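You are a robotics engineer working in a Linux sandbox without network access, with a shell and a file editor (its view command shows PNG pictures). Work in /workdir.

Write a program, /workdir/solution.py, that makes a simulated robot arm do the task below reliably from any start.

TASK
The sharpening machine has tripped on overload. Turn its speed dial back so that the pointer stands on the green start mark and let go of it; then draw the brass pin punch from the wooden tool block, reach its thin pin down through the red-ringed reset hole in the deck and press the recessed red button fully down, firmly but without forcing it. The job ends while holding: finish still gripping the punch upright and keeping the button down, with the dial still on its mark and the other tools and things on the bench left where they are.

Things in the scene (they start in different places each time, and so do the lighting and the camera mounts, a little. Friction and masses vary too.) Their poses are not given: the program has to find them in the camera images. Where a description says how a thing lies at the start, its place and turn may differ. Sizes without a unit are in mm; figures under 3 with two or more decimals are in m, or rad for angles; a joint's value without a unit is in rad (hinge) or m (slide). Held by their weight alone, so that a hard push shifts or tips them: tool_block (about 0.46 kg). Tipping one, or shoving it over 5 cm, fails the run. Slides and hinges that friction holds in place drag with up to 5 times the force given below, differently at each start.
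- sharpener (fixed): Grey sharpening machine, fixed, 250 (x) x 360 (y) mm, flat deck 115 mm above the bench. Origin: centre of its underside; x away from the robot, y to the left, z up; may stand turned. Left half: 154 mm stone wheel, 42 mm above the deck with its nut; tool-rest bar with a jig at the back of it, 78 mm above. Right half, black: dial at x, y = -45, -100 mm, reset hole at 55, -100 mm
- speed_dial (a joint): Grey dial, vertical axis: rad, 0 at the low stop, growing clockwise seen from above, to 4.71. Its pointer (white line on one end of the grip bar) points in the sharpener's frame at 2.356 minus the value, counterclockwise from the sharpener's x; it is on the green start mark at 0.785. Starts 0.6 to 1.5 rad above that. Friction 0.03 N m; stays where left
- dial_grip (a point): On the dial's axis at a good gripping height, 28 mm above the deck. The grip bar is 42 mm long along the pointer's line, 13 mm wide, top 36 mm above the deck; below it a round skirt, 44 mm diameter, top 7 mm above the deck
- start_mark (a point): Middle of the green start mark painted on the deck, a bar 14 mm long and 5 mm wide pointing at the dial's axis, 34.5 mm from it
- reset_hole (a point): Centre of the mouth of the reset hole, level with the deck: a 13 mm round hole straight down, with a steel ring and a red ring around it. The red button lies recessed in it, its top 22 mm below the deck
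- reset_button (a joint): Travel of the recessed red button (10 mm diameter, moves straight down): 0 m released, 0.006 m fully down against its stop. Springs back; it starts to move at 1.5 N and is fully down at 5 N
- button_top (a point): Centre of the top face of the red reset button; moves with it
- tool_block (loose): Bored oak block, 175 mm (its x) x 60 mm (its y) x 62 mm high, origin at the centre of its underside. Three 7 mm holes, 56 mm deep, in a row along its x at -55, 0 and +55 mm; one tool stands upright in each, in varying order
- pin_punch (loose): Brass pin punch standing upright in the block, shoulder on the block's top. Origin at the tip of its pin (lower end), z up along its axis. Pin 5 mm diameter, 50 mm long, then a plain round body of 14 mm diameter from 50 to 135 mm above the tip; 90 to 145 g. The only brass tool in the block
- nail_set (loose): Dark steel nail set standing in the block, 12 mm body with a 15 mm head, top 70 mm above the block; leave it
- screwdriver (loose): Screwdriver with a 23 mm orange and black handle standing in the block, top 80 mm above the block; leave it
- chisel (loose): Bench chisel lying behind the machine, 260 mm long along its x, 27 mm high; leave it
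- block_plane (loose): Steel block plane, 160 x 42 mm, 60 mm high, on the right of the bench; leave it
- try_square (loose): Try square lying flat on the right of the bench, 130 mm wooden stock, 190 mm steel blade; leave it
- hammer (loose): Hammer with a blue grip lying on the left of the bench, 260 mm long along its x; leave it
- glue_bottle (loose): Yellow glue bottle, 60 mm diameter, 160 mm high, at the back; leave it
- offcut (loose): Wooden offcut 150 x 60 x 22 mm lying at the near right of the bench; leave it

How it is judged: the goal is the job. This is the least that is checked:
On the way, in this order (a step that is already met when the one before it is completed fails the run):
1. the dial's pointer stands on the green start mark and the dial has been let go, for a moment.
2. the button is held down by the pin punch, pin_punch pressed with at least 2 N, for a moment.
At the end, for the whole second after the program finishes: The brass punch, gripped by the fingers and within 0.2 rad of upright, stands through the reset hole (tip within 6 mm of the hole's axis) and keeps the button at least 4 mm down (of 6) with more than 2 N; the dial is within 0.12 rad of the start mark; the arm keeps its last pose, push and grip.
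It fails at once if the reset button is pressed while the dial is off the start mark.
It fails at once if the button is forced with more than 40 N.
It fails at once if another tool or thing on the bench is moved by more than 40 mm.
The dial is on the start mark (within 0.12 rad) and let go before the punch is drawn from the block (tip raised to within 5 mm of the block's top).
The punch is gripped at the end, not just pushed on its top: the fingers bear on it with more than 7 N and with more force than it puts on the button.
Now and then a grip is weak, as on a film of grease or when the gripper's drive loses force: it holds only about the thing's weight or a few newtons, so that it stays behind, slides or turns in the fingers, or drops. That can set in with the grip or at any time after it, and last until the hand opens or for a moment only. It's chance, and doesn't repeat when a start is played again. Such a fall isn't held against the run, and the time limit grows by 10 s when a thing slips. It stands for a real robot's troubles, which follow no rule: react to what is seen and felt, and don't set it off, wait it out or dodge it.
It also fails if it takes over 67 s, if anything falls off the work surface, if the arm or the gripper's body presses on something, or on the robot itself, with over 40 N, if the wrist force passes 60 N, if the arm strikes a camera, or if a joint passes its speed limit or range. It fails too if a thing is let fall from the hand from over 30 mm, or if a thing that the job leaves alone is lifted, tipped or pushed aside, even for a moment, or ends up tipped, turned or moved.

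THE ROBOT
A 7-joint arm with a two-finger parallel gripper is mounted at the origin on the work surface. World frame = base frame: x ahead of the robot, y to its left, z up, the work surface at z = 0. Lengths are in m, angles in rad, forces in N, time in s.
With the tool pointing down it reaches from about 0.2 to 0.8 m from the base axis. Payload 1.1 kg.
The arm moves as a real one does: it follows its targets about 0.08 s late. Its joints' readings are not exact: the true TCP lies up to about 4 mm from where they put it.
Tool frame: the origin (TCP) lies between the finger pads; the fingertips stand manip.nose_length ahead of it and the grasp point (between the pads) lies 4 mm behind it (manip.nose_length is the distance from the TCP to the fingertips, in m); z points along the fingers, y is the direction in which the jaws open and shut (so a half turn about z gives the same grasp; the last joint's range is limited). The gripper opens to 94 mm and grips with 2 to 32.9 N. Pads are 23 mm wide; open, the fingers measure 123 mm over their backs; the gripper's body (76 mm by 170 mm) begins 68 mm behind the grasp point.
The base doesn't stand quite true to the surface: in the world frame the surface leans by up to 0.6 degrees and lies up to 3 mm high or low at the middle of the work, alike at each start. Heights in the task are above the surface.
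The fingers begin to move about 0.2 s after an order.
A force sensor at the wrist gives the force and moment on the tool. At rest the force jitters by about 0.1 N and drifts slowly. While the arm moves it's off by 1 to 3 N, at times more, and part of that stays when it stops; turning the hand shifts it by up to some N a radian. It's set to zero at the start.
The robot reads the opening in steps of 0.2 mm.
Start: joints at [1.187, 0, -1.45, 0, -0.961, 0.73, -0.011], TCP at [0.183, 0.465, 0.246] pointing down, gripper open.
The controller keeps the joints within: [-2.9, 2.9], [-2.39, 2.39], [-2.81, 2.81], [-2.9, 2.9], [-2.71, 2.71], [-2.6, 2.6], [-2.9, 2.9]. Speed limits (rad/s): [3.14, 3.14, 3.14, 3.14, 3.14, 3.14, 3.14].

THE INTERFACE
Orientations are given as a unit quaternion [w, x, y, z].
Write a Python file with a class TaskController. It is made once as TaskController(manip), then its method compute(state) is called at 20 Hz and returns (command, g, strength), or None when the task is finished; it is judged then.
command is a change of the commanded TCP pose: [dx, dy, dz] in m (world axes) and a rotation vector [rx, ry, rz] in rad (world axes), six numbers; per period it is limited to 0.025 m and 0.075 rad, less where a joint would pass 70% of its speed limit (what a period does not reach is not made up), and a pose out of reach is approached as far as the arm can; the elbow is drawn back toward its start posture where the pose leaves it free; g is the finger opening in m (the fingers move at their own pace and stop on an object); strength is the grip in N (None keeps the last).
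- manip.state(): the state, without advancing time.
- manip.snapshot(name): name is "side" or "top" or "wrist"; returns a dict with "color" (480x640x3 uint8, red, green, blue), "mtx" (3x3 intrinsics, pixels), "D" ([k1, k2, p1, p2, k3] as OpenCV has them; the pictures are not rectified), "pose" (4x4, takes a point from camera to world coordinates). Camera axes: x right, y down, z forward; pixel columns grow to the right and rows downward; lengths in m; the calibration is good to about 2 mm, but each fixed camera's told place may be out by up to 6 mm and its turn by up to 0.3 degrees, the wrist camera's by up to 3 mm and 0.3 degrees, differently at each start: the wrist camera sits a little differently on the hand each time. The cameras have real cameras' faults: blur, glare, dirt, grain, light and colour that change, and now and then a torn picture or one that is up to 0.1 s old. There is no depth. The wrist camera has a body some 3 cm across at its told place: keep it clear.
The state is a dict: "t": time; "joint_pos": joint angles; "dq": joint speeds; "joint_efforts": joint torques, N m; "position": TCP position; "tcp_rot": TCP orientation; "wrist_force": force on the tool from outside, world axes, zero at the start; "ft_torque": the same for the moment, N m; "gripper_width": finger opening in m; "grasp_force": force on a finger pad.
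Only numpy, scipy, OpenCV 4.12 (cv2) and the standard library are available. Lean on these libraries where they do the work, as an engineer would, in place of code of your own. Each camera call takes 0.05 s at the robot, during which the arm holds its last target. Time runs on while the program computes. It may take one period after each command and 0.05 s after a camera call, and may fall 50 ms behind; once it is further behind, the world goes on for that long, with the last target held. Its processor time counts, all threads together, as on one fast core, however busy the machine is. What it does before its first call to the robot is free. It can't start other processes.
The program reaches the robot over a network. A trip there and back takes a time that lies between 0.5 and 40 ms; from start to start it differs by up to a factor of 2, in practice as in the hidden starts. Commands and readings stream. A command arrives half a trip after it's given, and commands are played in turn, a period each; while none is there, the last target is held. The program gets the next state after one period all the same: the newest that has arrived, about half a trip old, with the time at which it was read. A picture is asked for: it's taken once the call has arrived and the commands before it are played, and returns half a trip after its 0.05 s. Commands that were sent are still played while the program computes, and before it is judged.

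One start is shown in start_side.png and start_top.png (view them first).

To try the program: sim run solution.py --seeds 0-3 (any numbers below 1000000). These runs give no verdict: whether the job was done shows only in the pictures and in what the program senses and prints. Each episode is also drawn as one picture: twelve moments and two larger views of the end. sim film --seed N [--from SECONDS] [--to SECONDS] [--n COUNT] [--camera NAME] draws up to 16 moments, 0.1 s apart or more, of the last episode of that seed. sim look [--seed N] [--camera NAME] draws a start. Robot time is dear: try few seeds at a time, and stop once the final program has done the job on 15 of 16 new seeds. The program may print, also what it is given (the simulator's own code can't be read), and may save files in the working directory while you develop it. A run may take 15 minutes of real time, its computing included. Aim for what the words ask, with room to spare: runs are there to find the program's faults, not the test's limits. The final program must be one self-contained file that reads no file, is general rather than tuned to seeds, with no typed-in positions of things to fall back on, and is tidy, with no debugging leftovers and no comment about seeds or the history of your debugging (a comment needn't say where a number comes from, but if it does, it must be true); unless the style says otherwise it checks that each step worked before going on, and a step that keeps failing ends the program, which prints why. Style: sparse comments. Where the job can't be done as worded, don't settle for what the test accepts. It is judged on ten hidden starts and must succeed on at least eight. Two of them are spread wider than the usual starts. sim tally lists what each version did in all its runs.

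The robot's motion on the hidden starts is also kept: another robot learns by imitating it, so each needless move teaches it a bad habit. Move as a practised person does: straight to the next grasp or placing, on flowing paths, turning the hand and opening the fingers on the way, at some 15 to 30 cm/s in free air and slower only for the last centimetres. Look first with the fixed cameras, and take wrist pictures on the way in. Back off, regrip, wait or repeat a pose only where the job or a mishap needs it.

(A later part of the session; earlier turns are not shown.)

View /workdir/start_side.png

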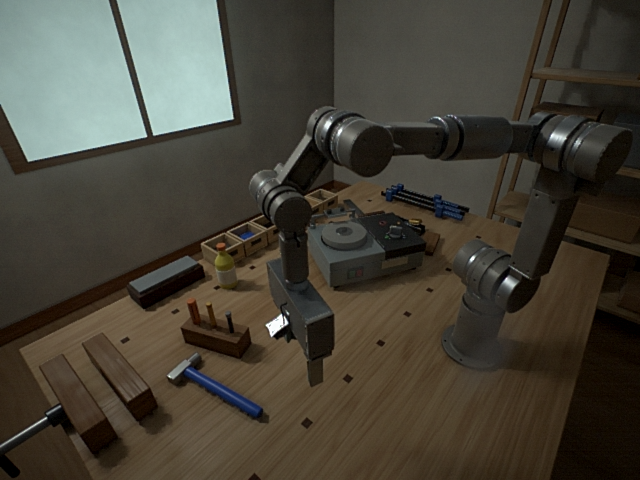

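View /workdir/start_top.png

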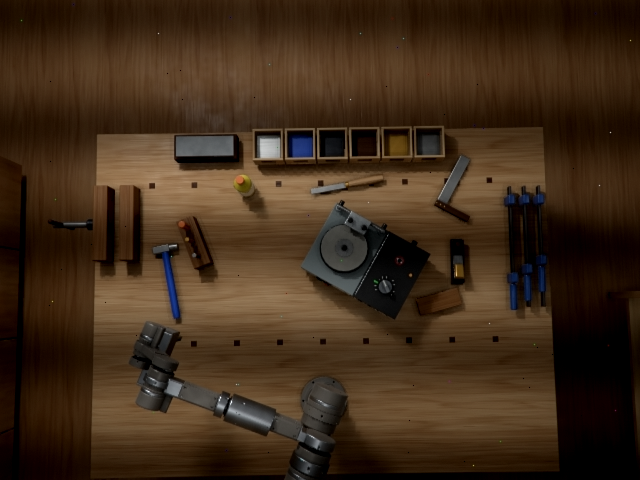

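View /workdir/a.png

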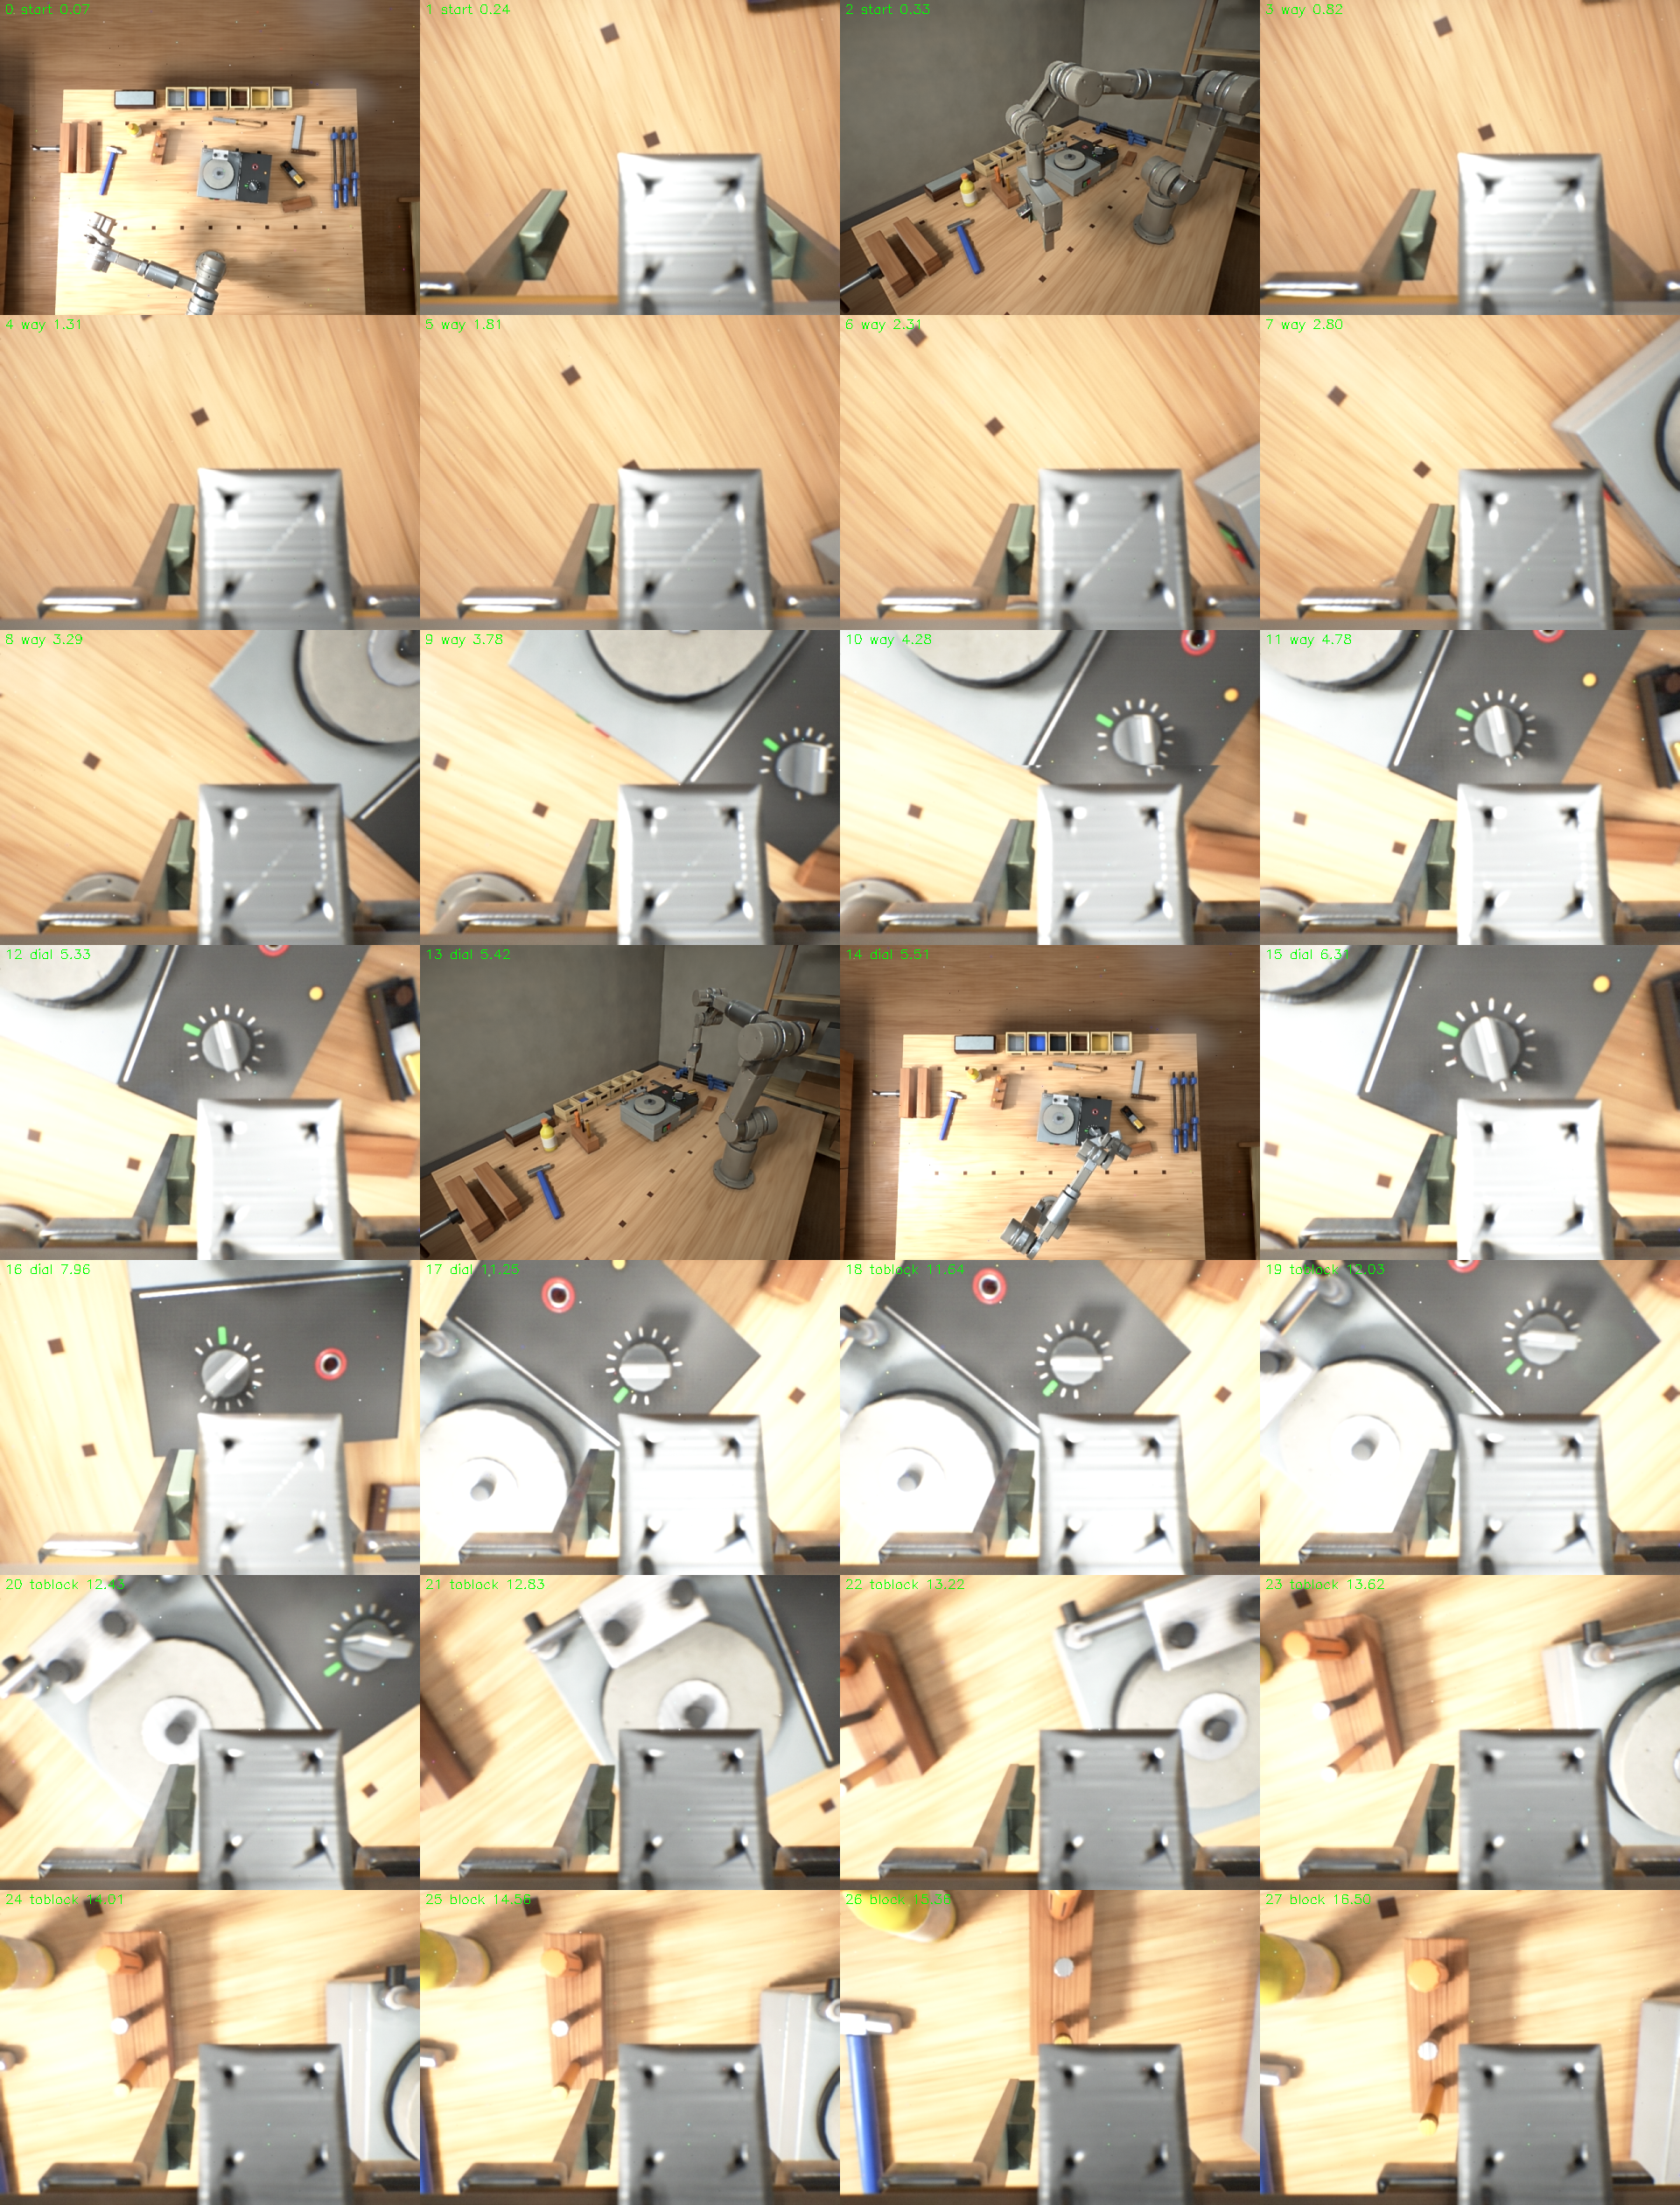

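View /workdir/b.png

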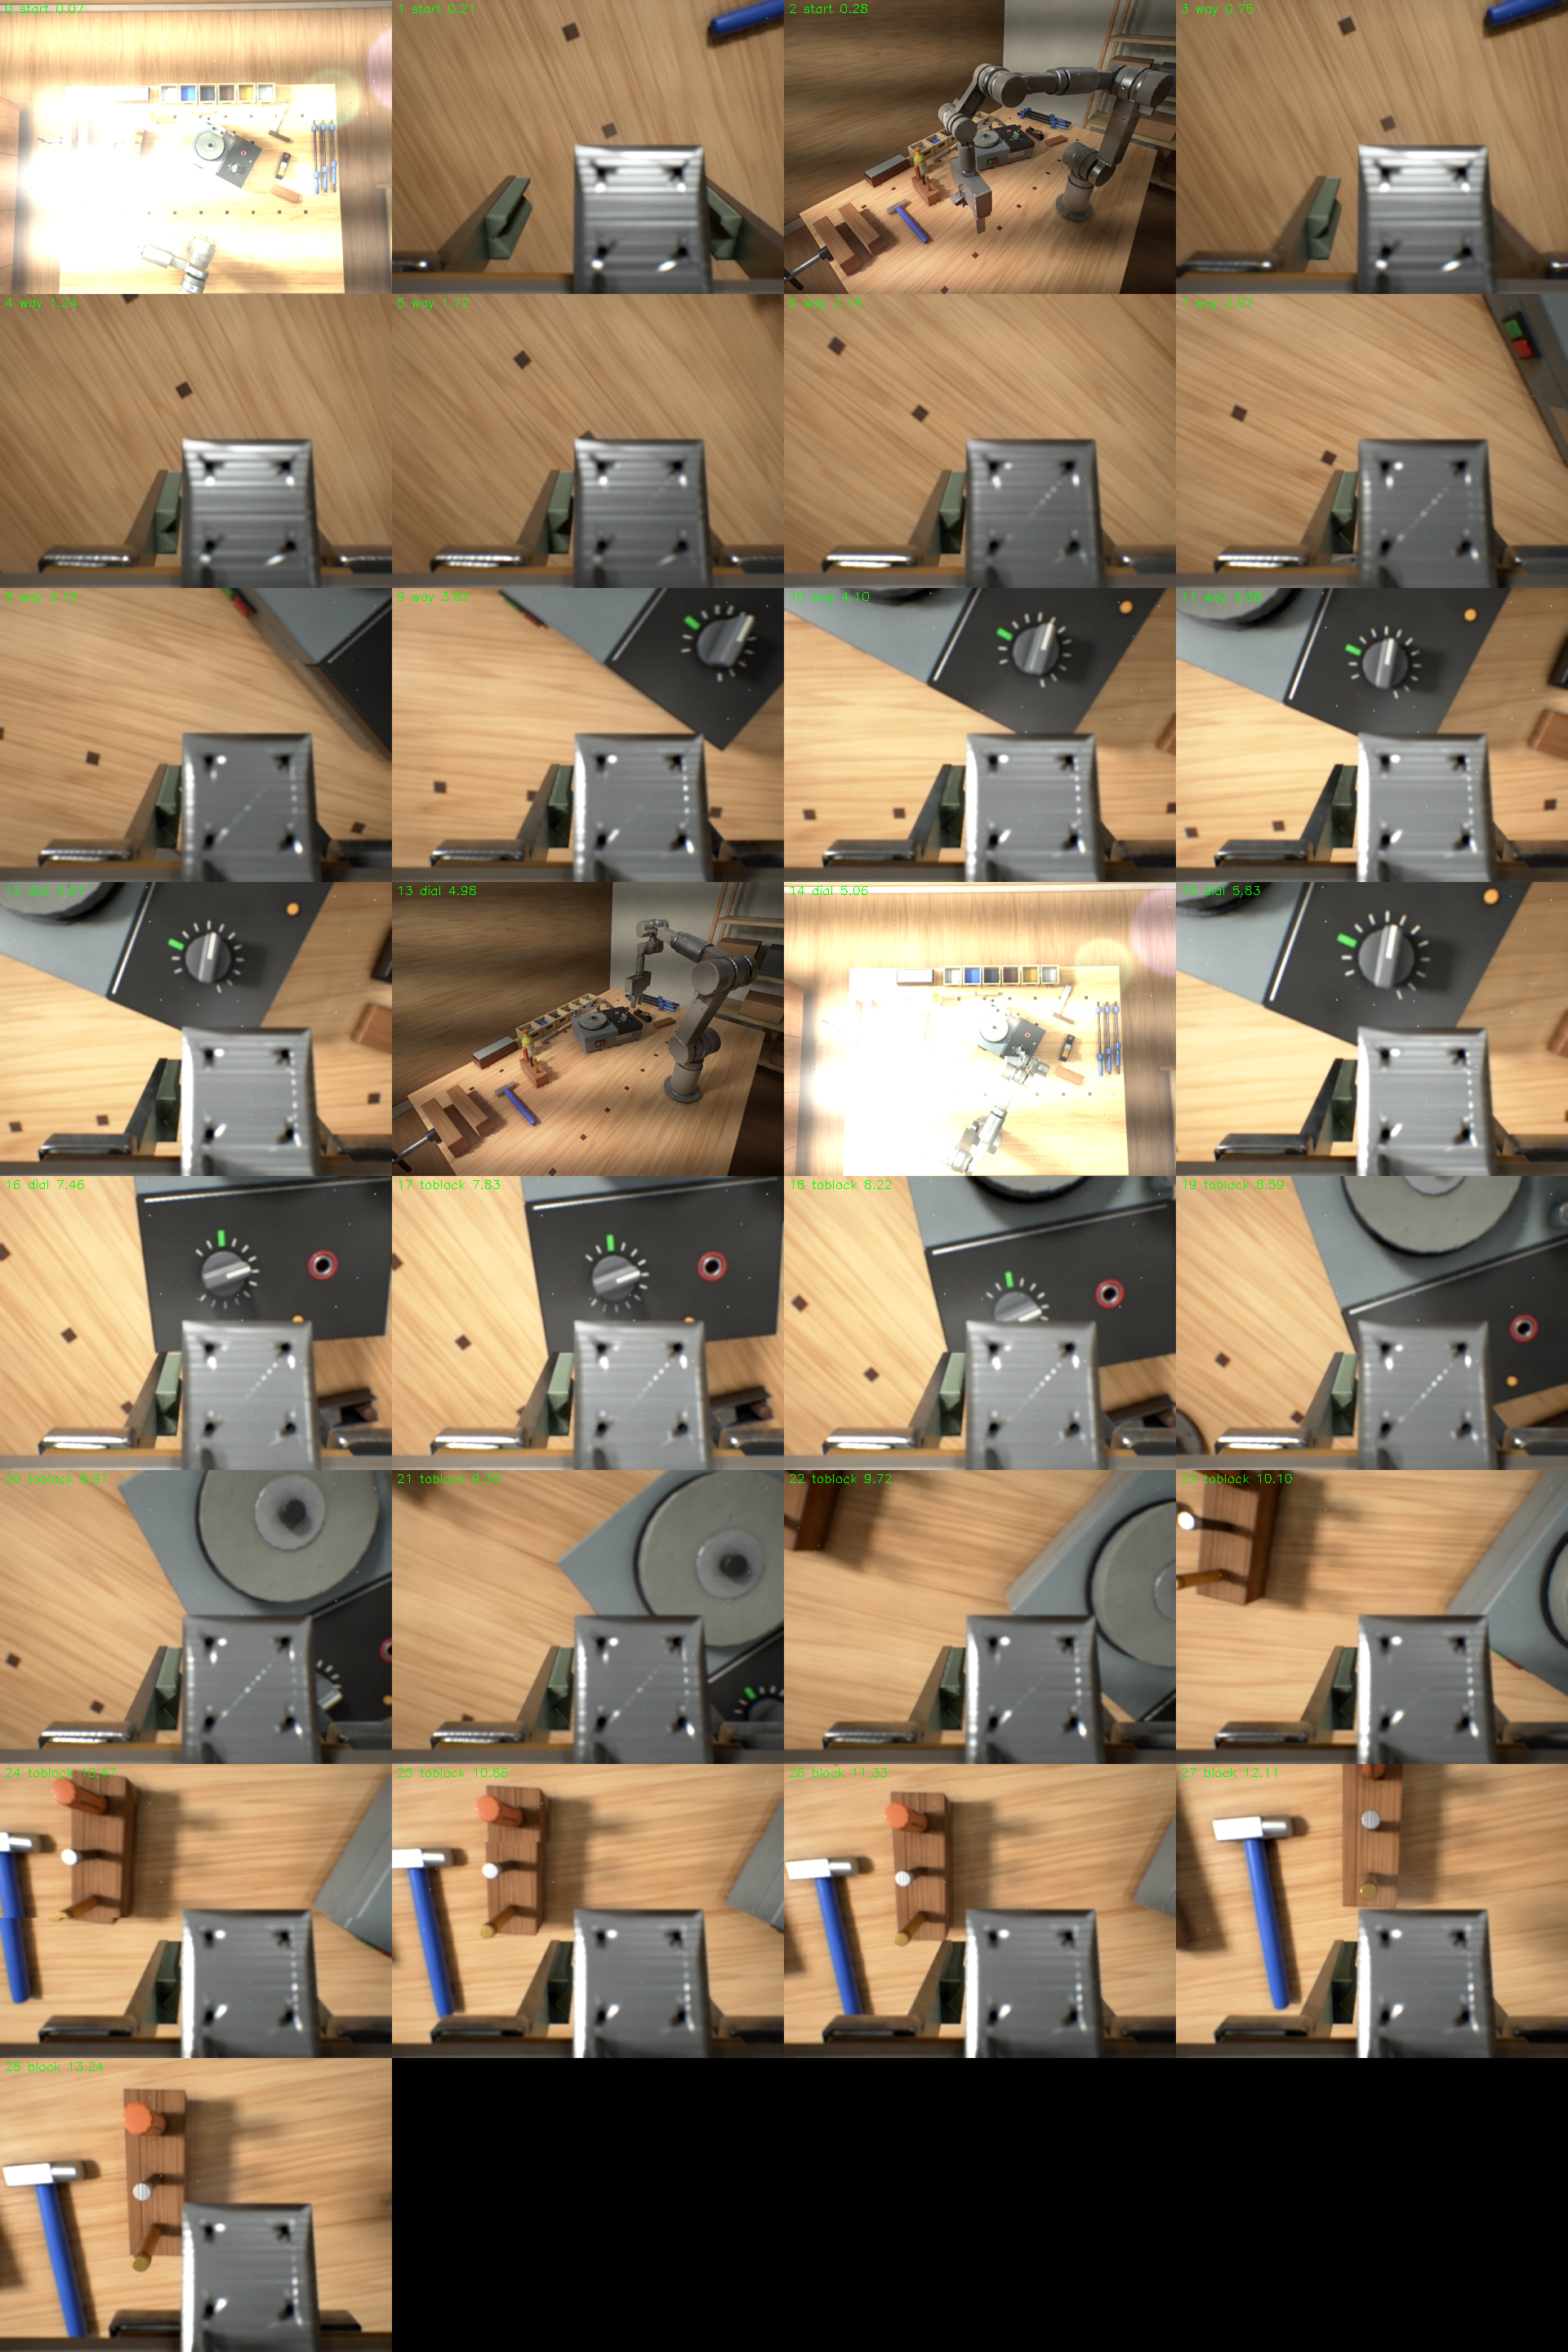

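```bash
cd /workdir; cat > v.py <<'E'
from lib import *
o=[];o2=[]
for f in sorted(glob.glob('data/p1_*')):
    pics,log=pickle.load(open(f,'rb'))
    d=[p for p in pics if p['tag']=='dial' and p['name']=='wrist'];b=[p for p in pics if p['tag']=='block']
    s=[p for p in pics if p['tag']=='dial' and p['name']=='side'][0]
    z=lambda im,f=2:cv2.resize(im,None,fx=f,fy=f,interpolation=cv2.INTER_CUBIC)
    o.append(np.hstack([z(d[1]['color'][40:240,220:440]),z(d[2]['color'][60:260,230:560]),z(s['color'][240:340,150:280],4)]))
    o2.append(np.hstack([b[0]['color'][:400,40:400],b[1]['color'][:400,200:480],b[2]['color'][:400,100:400],z(pics[1]['color'][260:460,100:330])]))
cv2.imwrite('a.png',np.vstack(o)[...,::-1]);cv2.imwrite('b.png',np.vstack(o2)[...,::-1])
E
python3 v.py
```

View /workdir/a.png

View /workdir/b.png

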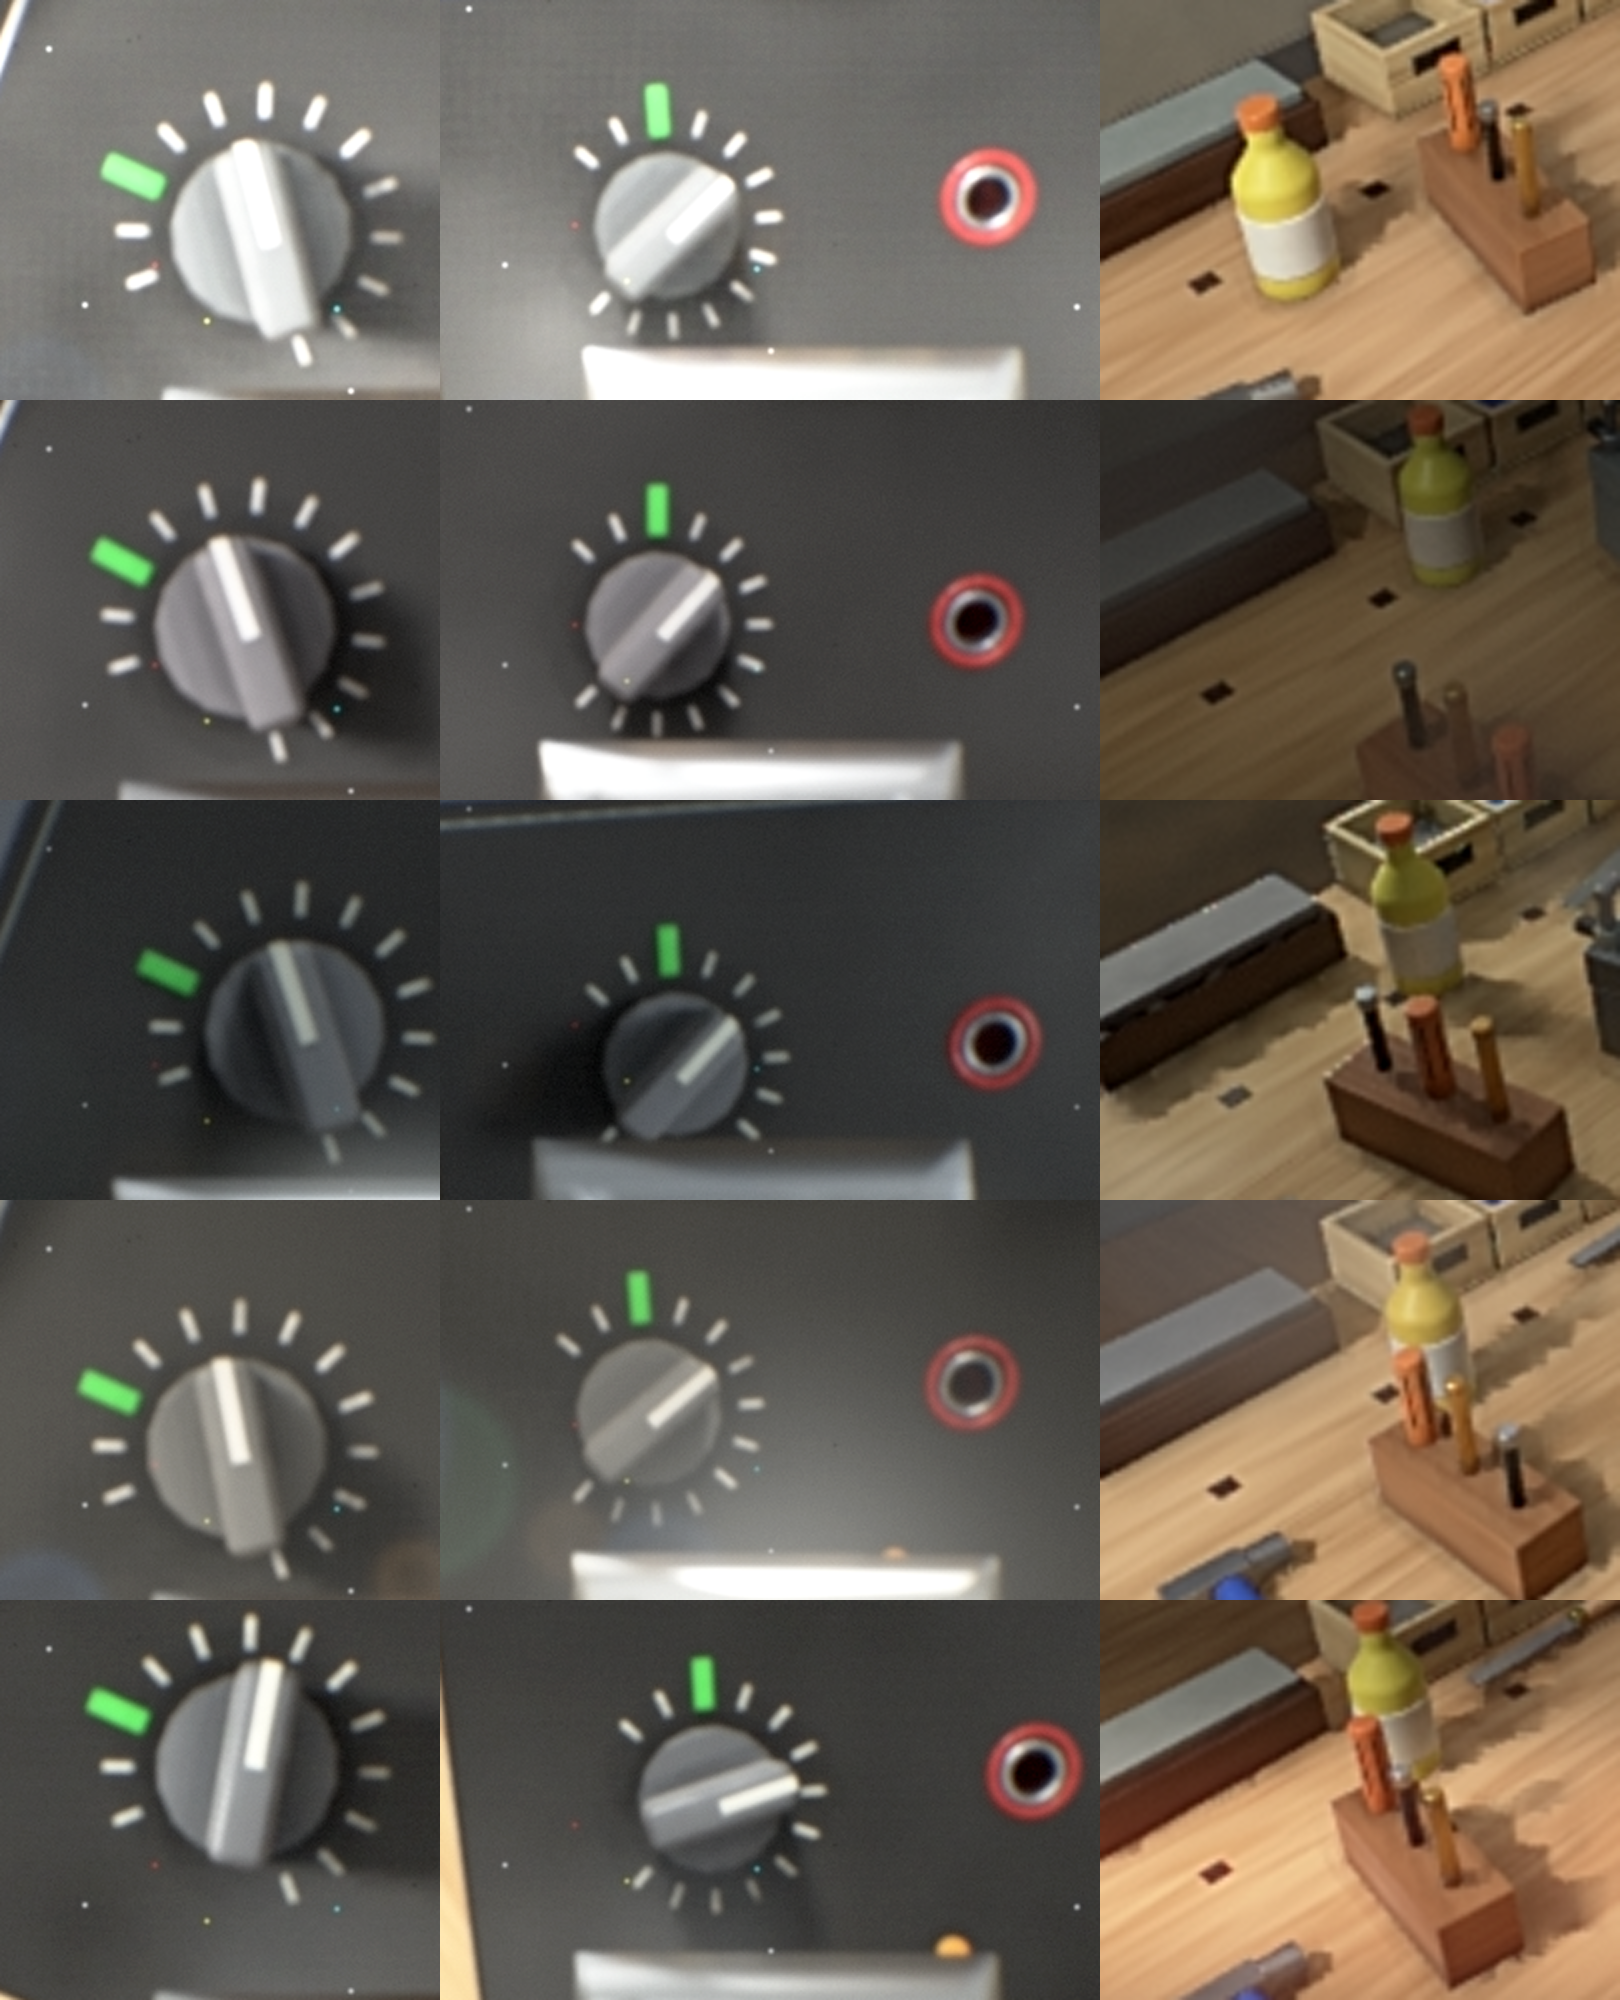

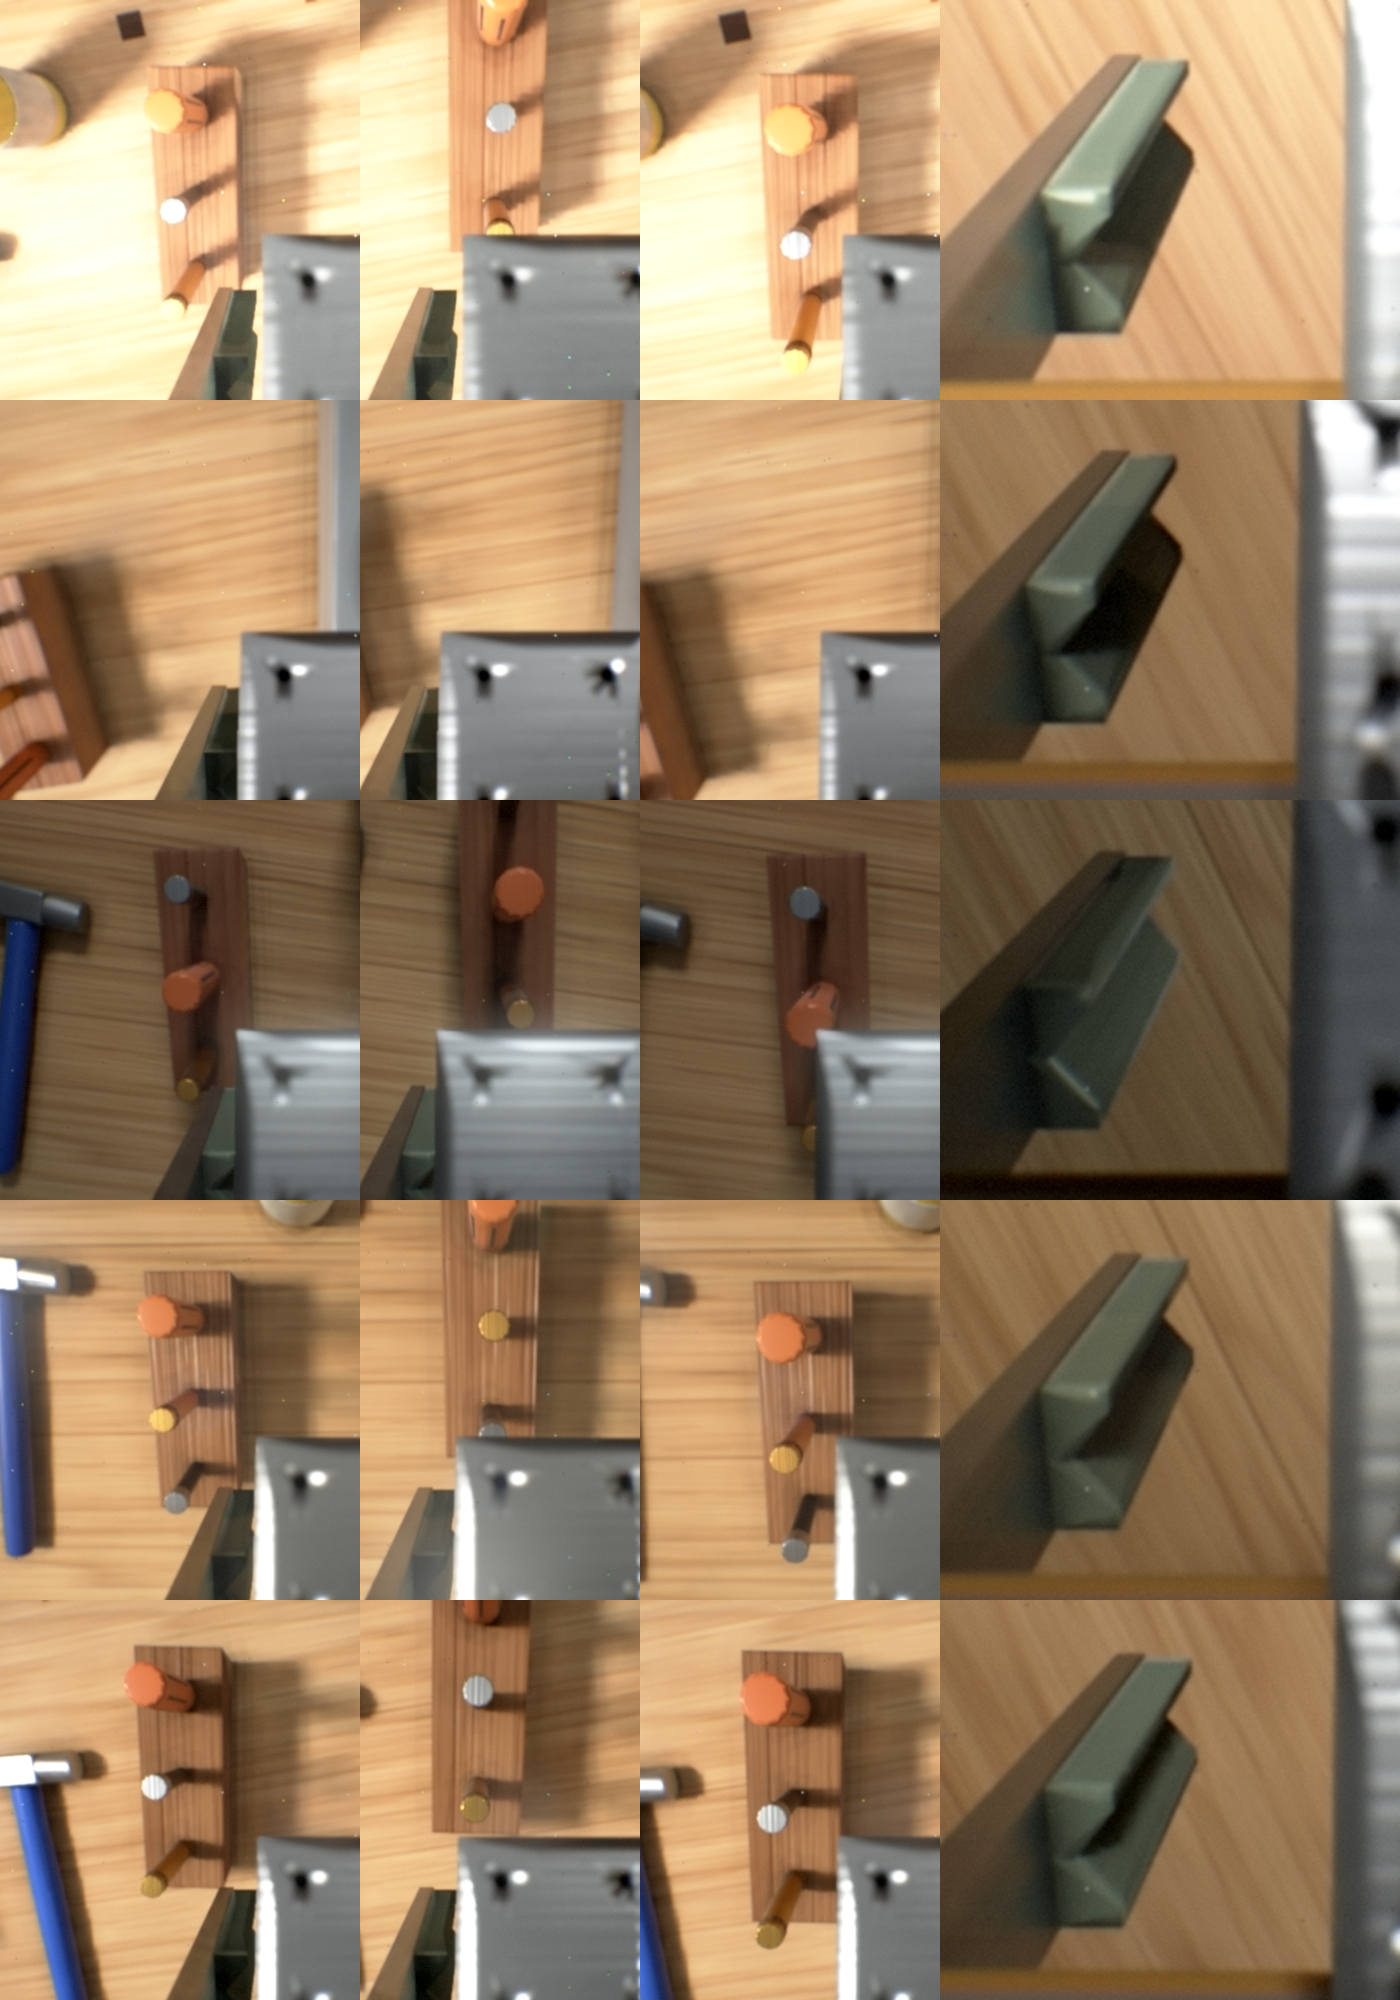

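```bash
cd /workdir; cat > vis.py <<'E'
"""Reset a tripped sharpener: dial back to its start mark, then hold the reset button down with the pin punch."""
from itertools import permutations

import cv2
import numpy as np
from scipy.interpolate import PchipInterpolator
from scipy.optimize import least_squares
from scipy.spatial.transform import Rotation

cv2.setNumThreads(1)

# Sharpener, in its own frame.
DECK = 0.115
DIAL = np.array([-0.045, -0.100, 0.0])
MARK = np.array([-0.045, -0.0655, 0.0])
HOLE = np.array([0.055, -0.100, 0.0])
BAR_TOP = 0.036

# Tool block; each tool's top as (radius, height above the bench).
BLOCK = np.array([0.175, 0.060, 0.062])
SLOTS = (-0.055, 0.0, 0.055)
TOPS = {"punch": (0.0065, 0.147), "nail_set": (0.0072, 0.132), "screwdriver": (0.011, 0.142)}


def up(z):
    return np.array([0.0, 0.0, z])


def ahead(angle):
    return np.array([np.cos(angle), np.sin(angle), 0.0])


def turn(angle):
    return Rotation.from_rotvec(up(angle)).as_matrix()


def wrap(angle):
    return (angle + np.pi) % (2 * np.pi) - np.pi


def blur(image, sigma):
    return cv2.GaussianBlur(image, (0, 0), sigma)


def grid(*axes):
    return np.stack(np.meshgrid(*axes, indexing="ij"), -1).reshape(-1, len(axes))


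def span(half, step):
    n = round(half / step)
    return np.arange(-n, n + 1) * step


class Frame:
    """A level frame: origin and turn about z."""

    def __init__(self, origin, yaw):
        self.origin, self.yaw = np.asarray(origin, float), yaw

    def __call__(self, point):
        return self.origin + np.asarray(point) @ turn(self.yaw).T


class View:
    """An undistorted picture and its camera."""

    def __init__(self, shot, shift=None):
        self.K = shot["mtx"]
        self.image = cv2.undistort(cv2.medianBlur(shot["color"], 3), self.K, shot["D"])
        self.R, self.eye = shot["pose"][:3, :3], shot["pose"][:3, 3]
        self.free = np.zeros(self.image.shape[:2], np.float32)
        self.free[5:-5, 5:-5] = 1
        if shift is not None:
            self.eye = self.eye + self.R @ shift
            for outline in HAND_MASK:
                corners = (unproject(self.K, outline) - shift) @ self.K.T
                cv2.fillPoly(self.free, [np.int32(corners[:, :2] / corners[:, 2:])], 0)

    def project(self, points):
        p = np.float32(points - self.eye) @ np.float32(self.R @ self.K.T)
        return p[..., :2] / p[..., 2:]

    def sample(self, image, points):
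        pixels = self.project(points)
        rows = pixels.reshape(-1, pixels.shape[-2], 2)
        values = cv2.remap(image, rows, None, cv2.INTER_LINEAR)
        return values.reshape(pixels.shape[:-1] + image.shape[2:])

    def slide(self, point, z):
        """The point at height z on the same line of sight."""
        return self.eye + (point - self.eye) * (z - self.eye[2]) / (point[2] - self.eye[2])

    def plan(self, image, chart, dz=0.0):
        """The image as it would look painted on the chart's plane."""
        axes = np.c_[turn(chart.frame.yaw)[:, 1::-1] * chart.res, chart.point((0, 0)) + up(dz) - self.eye]
        return cv2.warpPerspective(image, self.K @ self.R.T @ axes, chart.shape[::-1],
                                   flags=cv2.INTER_LINEAR | cv2.WARP_INVERSE_MAP, borderMode=cv2.BORDER_REPLICATE)

    def edges(self, sigma):
        """Colour edges as doubled-angle vectors, so that their polarity does not matter."""
        image = blur(np.log(np.float32(self.image) + 20), sigma)
        gx, gy = (cv2.Sobel(image, -1, *d, scale=sigma / 8) for d in ((1, 0), (0, 1)))
        xx, yy, xy = (cv2.transform(p, np.ones((1, 3))) for p in (gx * gx, gy * gy, gx * gy))
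        weight = self.free / (xx + yy + 0.04 ** 2)
        return cv2.merge([(xx - yy) * weight, 2 * xy * weight])

    def outline_match(self, edges, outline, shifts):
        """How well each shifted copy of an outline (points, tangents) lies on the edges."""
        points, tangents = outline
        d = self.project(points + 1e-3 * tangents) - self.project(points)
        angle = 2 * np.arctan2(d[:, 0], -d[:, 1])
        found = self.sample(edges, np.float32(points) + np.float32(shifts)[:, None])
        return found.reshape(len(shifts), -1) @ np.c_[np.cos(angle), np.sin(angle)].ravel() / len(points)


class Chart:
    """A level raster centred on a frame; rows run along its x, columns along its y."""

    def __init__(self, frame, half, res):
        self.frame, self.res = frame, res
        self.mid = np.round(np.divide(half, res))
        self.shape = tuple(int(n) for n in 2 * self.mid + 1)

    def point(self, index):
        return self.frame(np.r_[(np.asarray(index) - self.mid) * self.res, 0.0])


def unproject(K, pixels):
    pixels = np.asarray(pixels, float)
    return np.c_[pixels[:, :2], np.ones(len(pixels))] @ np.linalg.inv(K).T * pixels[:, 2:]


def peak(score):
    return np.array(np.unravel_index(np.argmax(score), score.shape))


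def polyline(corners, per_side):
    corners = np.asarray(corners, float)
    sides = np.diff(corners, axis=0)
    steps = (np.arange(per_side) + 0.5) / per_side
    points = corners[:-1, None] + steps[:, None] * sides[:, None]
    return points.reshape(-1, 3), np.repeat(sides / np.linalg.norm(sides, axis=1)[:, None], per_side, 0)


def circle(centre, radius, count=20):
    a = np.arange(count) * 2 * np.pi / count
    return centre + radius * np.c_[np.cos(a), np.sin(a), 0 * a], np.c_[-np.sin(a), np.cos(a), 0 * a]


def joined(outlines):
    return tuple(np.vstack(part) for part in zip(*outlines))


# The hand in the wrist picture as (column, row, depth): the open left finger and the camera's bracket.
FINGER = [(120, 360, 0.110), (188, 287, 0.160), (223, 289, 0.160), (213, 319, 0.160), (226, 335, 0.162),
          (190, 426, 0.110), (160, 426, 0.110)]
BRACKET = [(302, 440, 0.045), (302, 234, 0.045), (520, 234, 0.045), (526, 295, 0.045)]
HAND_MASK = [[(280, 215, 0.045), (530, 215, 0.045), (560, 500, 0.045), (280, 500, 0.045)],
             [(245, 278, 0.16), (470, 278, 0.16), (660, 430, 0.1), (660, 500, 0.1), (30, 500, 0.1), (30, 405, 0.1), (190, 405, 0.1)]]


def camera_shift(shot):
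    """How far the wrist camera sits from its told place, in its own axes, from how it sees the open hand."""
    view = View(dict(shot, pose=np.eye(4)))
    outline = joined([polyline(unproject(view.K, part), 12) for part in (FINGER, BRACKET)])
    best = np.zeros(3)
    for sigma, half, step in ((2.5, 0.004, 0.0005), (1.2, 0.0006, 0.0001)):
        shifts = best + grid(*[span(half, step)] * 3)
        score = view.outline_match(view.edges(sigma), outline, -shifts)
        best = shifts[np.argmax(score)]
    return best, score.max()


def paint_maps(image, sigma):
    """How much redder and how much greener than the surroundings each pixel is."""
    r, g, b = cv2.split(np.float32(image))
    maps = (r - (g + b) / 2, g - (r + b) / 2)
    return [blur(m, sigma) for m in maps]


def ring_kernel(res):
    radius = np.linalg.norm(grid(*[span(0.019, res)] * 2), axis=1)
    ring = np.exp(-((radius - 0.012) / 0.003) ** 2)
    rest = np.exp(-((radius - 0.019) / 0.003) ** 2) + np.exp(-(radius / 0.006) ** 2) * 2
    return np.float32(ring / ring.sum() - rest / rest.sum()).reshape(len(span(0.019, res)), -1)


def find_machine(view):
    """The sharpener's frame at deck height from the top camera: a red ring and a green mark the right way apart."""
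    chart = Chart(Frame([0.5, 0.0, DECK], 0.0), (0.35, 0.55), 0.0025)
    r, g, b = cv2.split(np.float32(view.plan(view.image, chart)))
    ring = np.maximum(cv2.filter2D(r - g, -1, ring_kernel(chart.res)), 0)
    green = np.minimum(g - r, g - b)
    green = blur(green, 1.0) - np.maximum(blur(green, 5.0), 0)
    spots = np.argwhere(green == cv2.dilate(green, np.ones((9, 9))))
    spots = spots[np.argsort(-green[tuple(spots.T)])[:12]]
    yaws = span(1.5, 0.015)
    reach = (Rotation.from_rotvec(np.outer(yaws, up(1))).apply(HOLE - MARK) / chart.res)[:, :2]
    rings = cv2.remap(ring, np.float32(spots[:, None] + reach)[..., ::-1].copy(), None, cv2.INTER_LINEAR)
    score = np.sqrt(rings * np.maximum(green[tuple(spots.T)], 0)[:, None])
    i, j = peak(score)
    return Frame(chart.point(spots[i]) - turn(yaws[j]) @ MARK, yaws[j]), score[i, j], np.sort(score.max(1))[-2]


def find_paint(view, guess, kind, reach=0.025):
    """The centre of the red ring or the green mark near a guess, at the guess's height; None if not seen."""
    chart = Chart(guess, (reach + 0.02,) * 2, 0.0005)
    r, g, b = cv2.split(np.float32(view.plan(view.image, chart)))
    if kind == "ring":
        paint, kernel, size = r - g, ring_kernel(chart.res), 0.014
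    else:
        paint, kernel, size = g - (r + b) / 2, np.zeros((25, 43), np.float32), 0.008
        kernel[7:18, 7:36] = 1
    score = cv2.matchTemplate(cv2.copyMakeBorder(paint, *np.repeat(np.array(kernel.shape) // 2, 2), cv2.BORDER_REPLICATE),
                              kernel, cv2.TM_CCOEFF_NORMED)
    strength = cv2.filter2D(paint, -1, kernel - kernel.mean())
    index = peak(strength * np.maximum(score, 0))
    if score[tuple(index)] < 0.5 or np.abs(index - chart.mid).max() * chart.res > reach:
        return None
    near = strength[index[0] - 3:index[0] + 4, index[1] - 3:index[1] + 4]
    m = cv2.moments(np.maximum(near - np.median(near), 0))
    centre = chart.point(index - 3 + np.array([m["m01"], m["m10"]]) / m["m00"])
    return centre if view.sample(view.free, circle(centre, size)[0]).min() > 0.5 else None


def fit_machine(view, guess):
    """The sharpener's frame from a wrist picture; the spacing of ring and mark gives the deck's height."""
    ring = find_paint(view, Frame(guess(HOLE), guess.yaw), "ring")
    mark = find_paint(view, Frame(guess(MARK), guess.yaw), "mark")
    if ring is None or mark is None:
        return None
    scale = np.linalg.norm(HOLE - MARK) / np.linalg.norm(ring - mark)
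    ring, mark = (view.eye + (p - view.eye) * scale for p in (ring, mark))
    yaw = np.arctan2(*(ring - mark)[1::-1]) - np.arctan2(*(HOLE - MARK)[1::-1])
    if abs(ring[2] - DECK) > 0.015 or abs(wrap(yaw - guess.yaw)) > 0.15:
        return None
    return Frame(ring - turn(yaw) @ HOLE, wrap(yaw))


def pointer_error(view, machine):
    """The angle by which the dial's pointer lies clockwise of the start mark; None if the line is not seen."""
    errors = np.arange(-0.8, 2.2, 0.01)
    across = span(0.006, 0.0005)
    local = np.c_[grid(np.linspace(0.002, 0.018, 12), across), np.zeros(12 * len(across))]
    turns = Rotation.from_rotvec(np.outer(machine.yaw + np.pi / 2 - errors, up(1))).as_matrix()
    points = machine(DIAL + up(BAR_TOP)) + local @ turns.transpose(0, 2, 1)
    grey = np.float32(view.image).mean(2)
    strips = view.sample(grey, points).reshape(len(errors), 12, -1)
    middle = strips[..., np.abs(across) < 0.0012].mean(2)
    flanks = [strips[..., (side * across > 0.0028) & (side * across < 0.0048)].mean(2) for side in (-1, 1)]
    contrast = (middle - (flanks[0] + flanks[1]) / 2).mean(1)
    best = np.argmax(contrast)
    seen = view.sample(view.free, points[best]).mean() > 0.7
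    return errors[best], contrast[best], seen
E
cat > v.py <<'E'
from vis import *
import pickle,glob,time
np.set_printoptions(precision=2,suppress=True,linewidth=160)
for f in sorted(glob.glob('data/start*')):
    d=pickle.load(open(f,'rb'));t=time.time()
    m,sc,s2=find_machine(View(d['top']));t1=time.time();sh=camera_shift(d['wrist'])
    print(f,m.origin*1000,round(m.yaw,3),sc,s2,sh[0]*1000,sh[1],round(t1-t,3),round(time.time()-t1,3))
for f in sorted(glob.glob('data/p1_*')):
    pics,log=pickle.load(open(f,'rb'))
    m=find_machine(View(pics[0]))[0];sh=camera_shift(pics[1])[0];print(f,sh*1000,m(HOLE)*1000,m.yaw)
    for p in pics[5:]:
        if p['name']!='wrist':continue
        t=time.time();v=View(p,sh);q=fit_machine(v,m)
        if q: print('  ',p['tag'],q(HOLE)*1000,q(DIAL)*1000,'%.3f'%q.yaw,np.array(pointer_error(v,q)),'%.2f'%p['cmd'][1],'v %.0f'%(np.linalg.norm(p['st']['position']-p['st0']['position'])*1e4),round(time.time()-t,3))
E
python3 v.py
```

```text
data/start00.pkl [ 470.02 -120.36  115.  ] -0.12 33.613007 4.5859947 [0.1 0.  0.6] 0.8370154 0.029 0.118
data/start01.pkl [526.3    2.38 115.  ] -0.33 31.274876 6.716 [ 1.1  2.6 -1.6] 0.8142361 0.026 0.119
data/start02.pkl [458.96  67.98 115.  ] 0.195 24.347681 6.118914 [2.9 0.4 0.3] 0.8177719 0.022 0.107
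data/start03.pkl [ 609.34 -134.58  115.  ] 0.12 23.569008 7.0612035 [ 0.8 -0.3 -0.7] 0.8042043 0.021 0.1
data/start04.pkl [ 555.9  -172.37  115.  ] 0.27 28.262564 6.7502246 [1.  1.4 1.5] 0.8416368 0.021 0.11
data/start05.pkl [479.28 -24.57 115.  ] -0.24 30.512987 6.3836274 [0.3 0.9 1.8] 0.87887394 0.022 0.11
data/start06.pkl [524.27 -68.38 115.  ] -0.525 36.311226 5.524286 [2.  1.3 0.7] 0.7929185 0.023 0.106
data/start07.pkl [ 553.41 -103.65  115.  ] -0.135 31.229912 2.278483 [ 0.4  3.5 -0.5] 0.76132596 0.02 0.096
data/start08.pkl [461.94 -28.38 115.  ] -0.03 18.70016 4.3862605 [2.1 0.7 0.7] 0.818881 0.02 0.106
data/start09.pkl [519.28 -14.46 115.  ] -0.15 40.951786 0.8394263 [ 2.7  0.4 -1.1] 0.8210133 0.015 0.074
data/start10.pkl [ 520.71 -126.24  115.  ] -0.495 24.277607 8.925553 [ 0.4 -0.2 -1.6] 0.7940148 0.02 0.081
data/start11.pkl [508.2  -53.81 115.  ] -0.09 32.510193 16.409122 [0.1 1.1 0.8] 0.7031984 0.018 0.077
data/p1_00.pkl [0.1 0.  0.6] [ 512.65 -226.22  115.  ] -0.12
   dial [ 513.08 -231.15  113.38] [ 413.55 -221.45  113.38] -0.097 [ 0.97 44.87  1.  ] 1.39 v 9 0.036
   toblock [ 510.54 -224.12  113.37] [ 410.91 -215.5   113.37] -0.086 [ 1.02 37.7   1.  ] -0.94 v 88 0.033
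data/p1_01.pkl [ 2.7  0.4 -1. ] [ 558.72 -121.56  115.  ] -0.15
   dial [ 562.63 -125.04  113.66] [ 463.46 -112.12  113.66] -0.130 [ 0.73 95.22  1.  ] 1.43 v 9 0.034
   toblock [ 562.5  -125.01  113.61] [ 463.38 -111.76  113.61] -0.133 [ 0.74 97.28  1.  ] 1.33 v 90 0.033
data/p1_02.pkl [2.9 0.4 0.3] [532.29 -19.47 115.  ] 0.195
   way [537.83 -34.32 117.02] [439.33 -51.56 117.02] 0.173 [ 0.75 57.49  1.  ] 0.69 v 181 0.037
   dial [541.16 -33.82 115.74] [442.86 -52.19 115.74] 0.185 [ 0.75 75.14  1.  ] 1.69 v 9 0.033
data/p1_03.pkl [ 0.8 -0.3 -0.7] [ 675.91 -227.28  115.  ] 0.12
   dial [ 671.99 -228.99  114.99] [ 572.8  -241.74  114.99] 0.128 [ 0.93 85.43  1.  ] 1.61 v 12 0.036
   toblock [ 672.06 -228.9   114.83] [ 572.84 -241.43  114.83] 0.126 [ 0.93 84.94  1.  ] 1.56 v 59 0.033
data/p1_10.pkl [ 0.4 -0.2 -1.6] [ 521.61 -240.36  115.  ] -0.495
   dial [ 533.61 -242.26  115.1 ] [ 445.52 -194.92  115.1 ] -0.493 [  1.32 100.67   1.  ] 0.99 v 7 0.033
   toblock [ 533.55 -242.08  115.2 ] [ 445.56 -194.57  115.2 ] -0.495 [ 1.33 98.26  1.  ] 0.95 v 60 0.034
   toblock [ 533.23 -241.71  115.82] [ 445.43 -193.84  115.82] -0.499 [ 1.36 87.24  0.  ] 0.86 v 137 0.033
```

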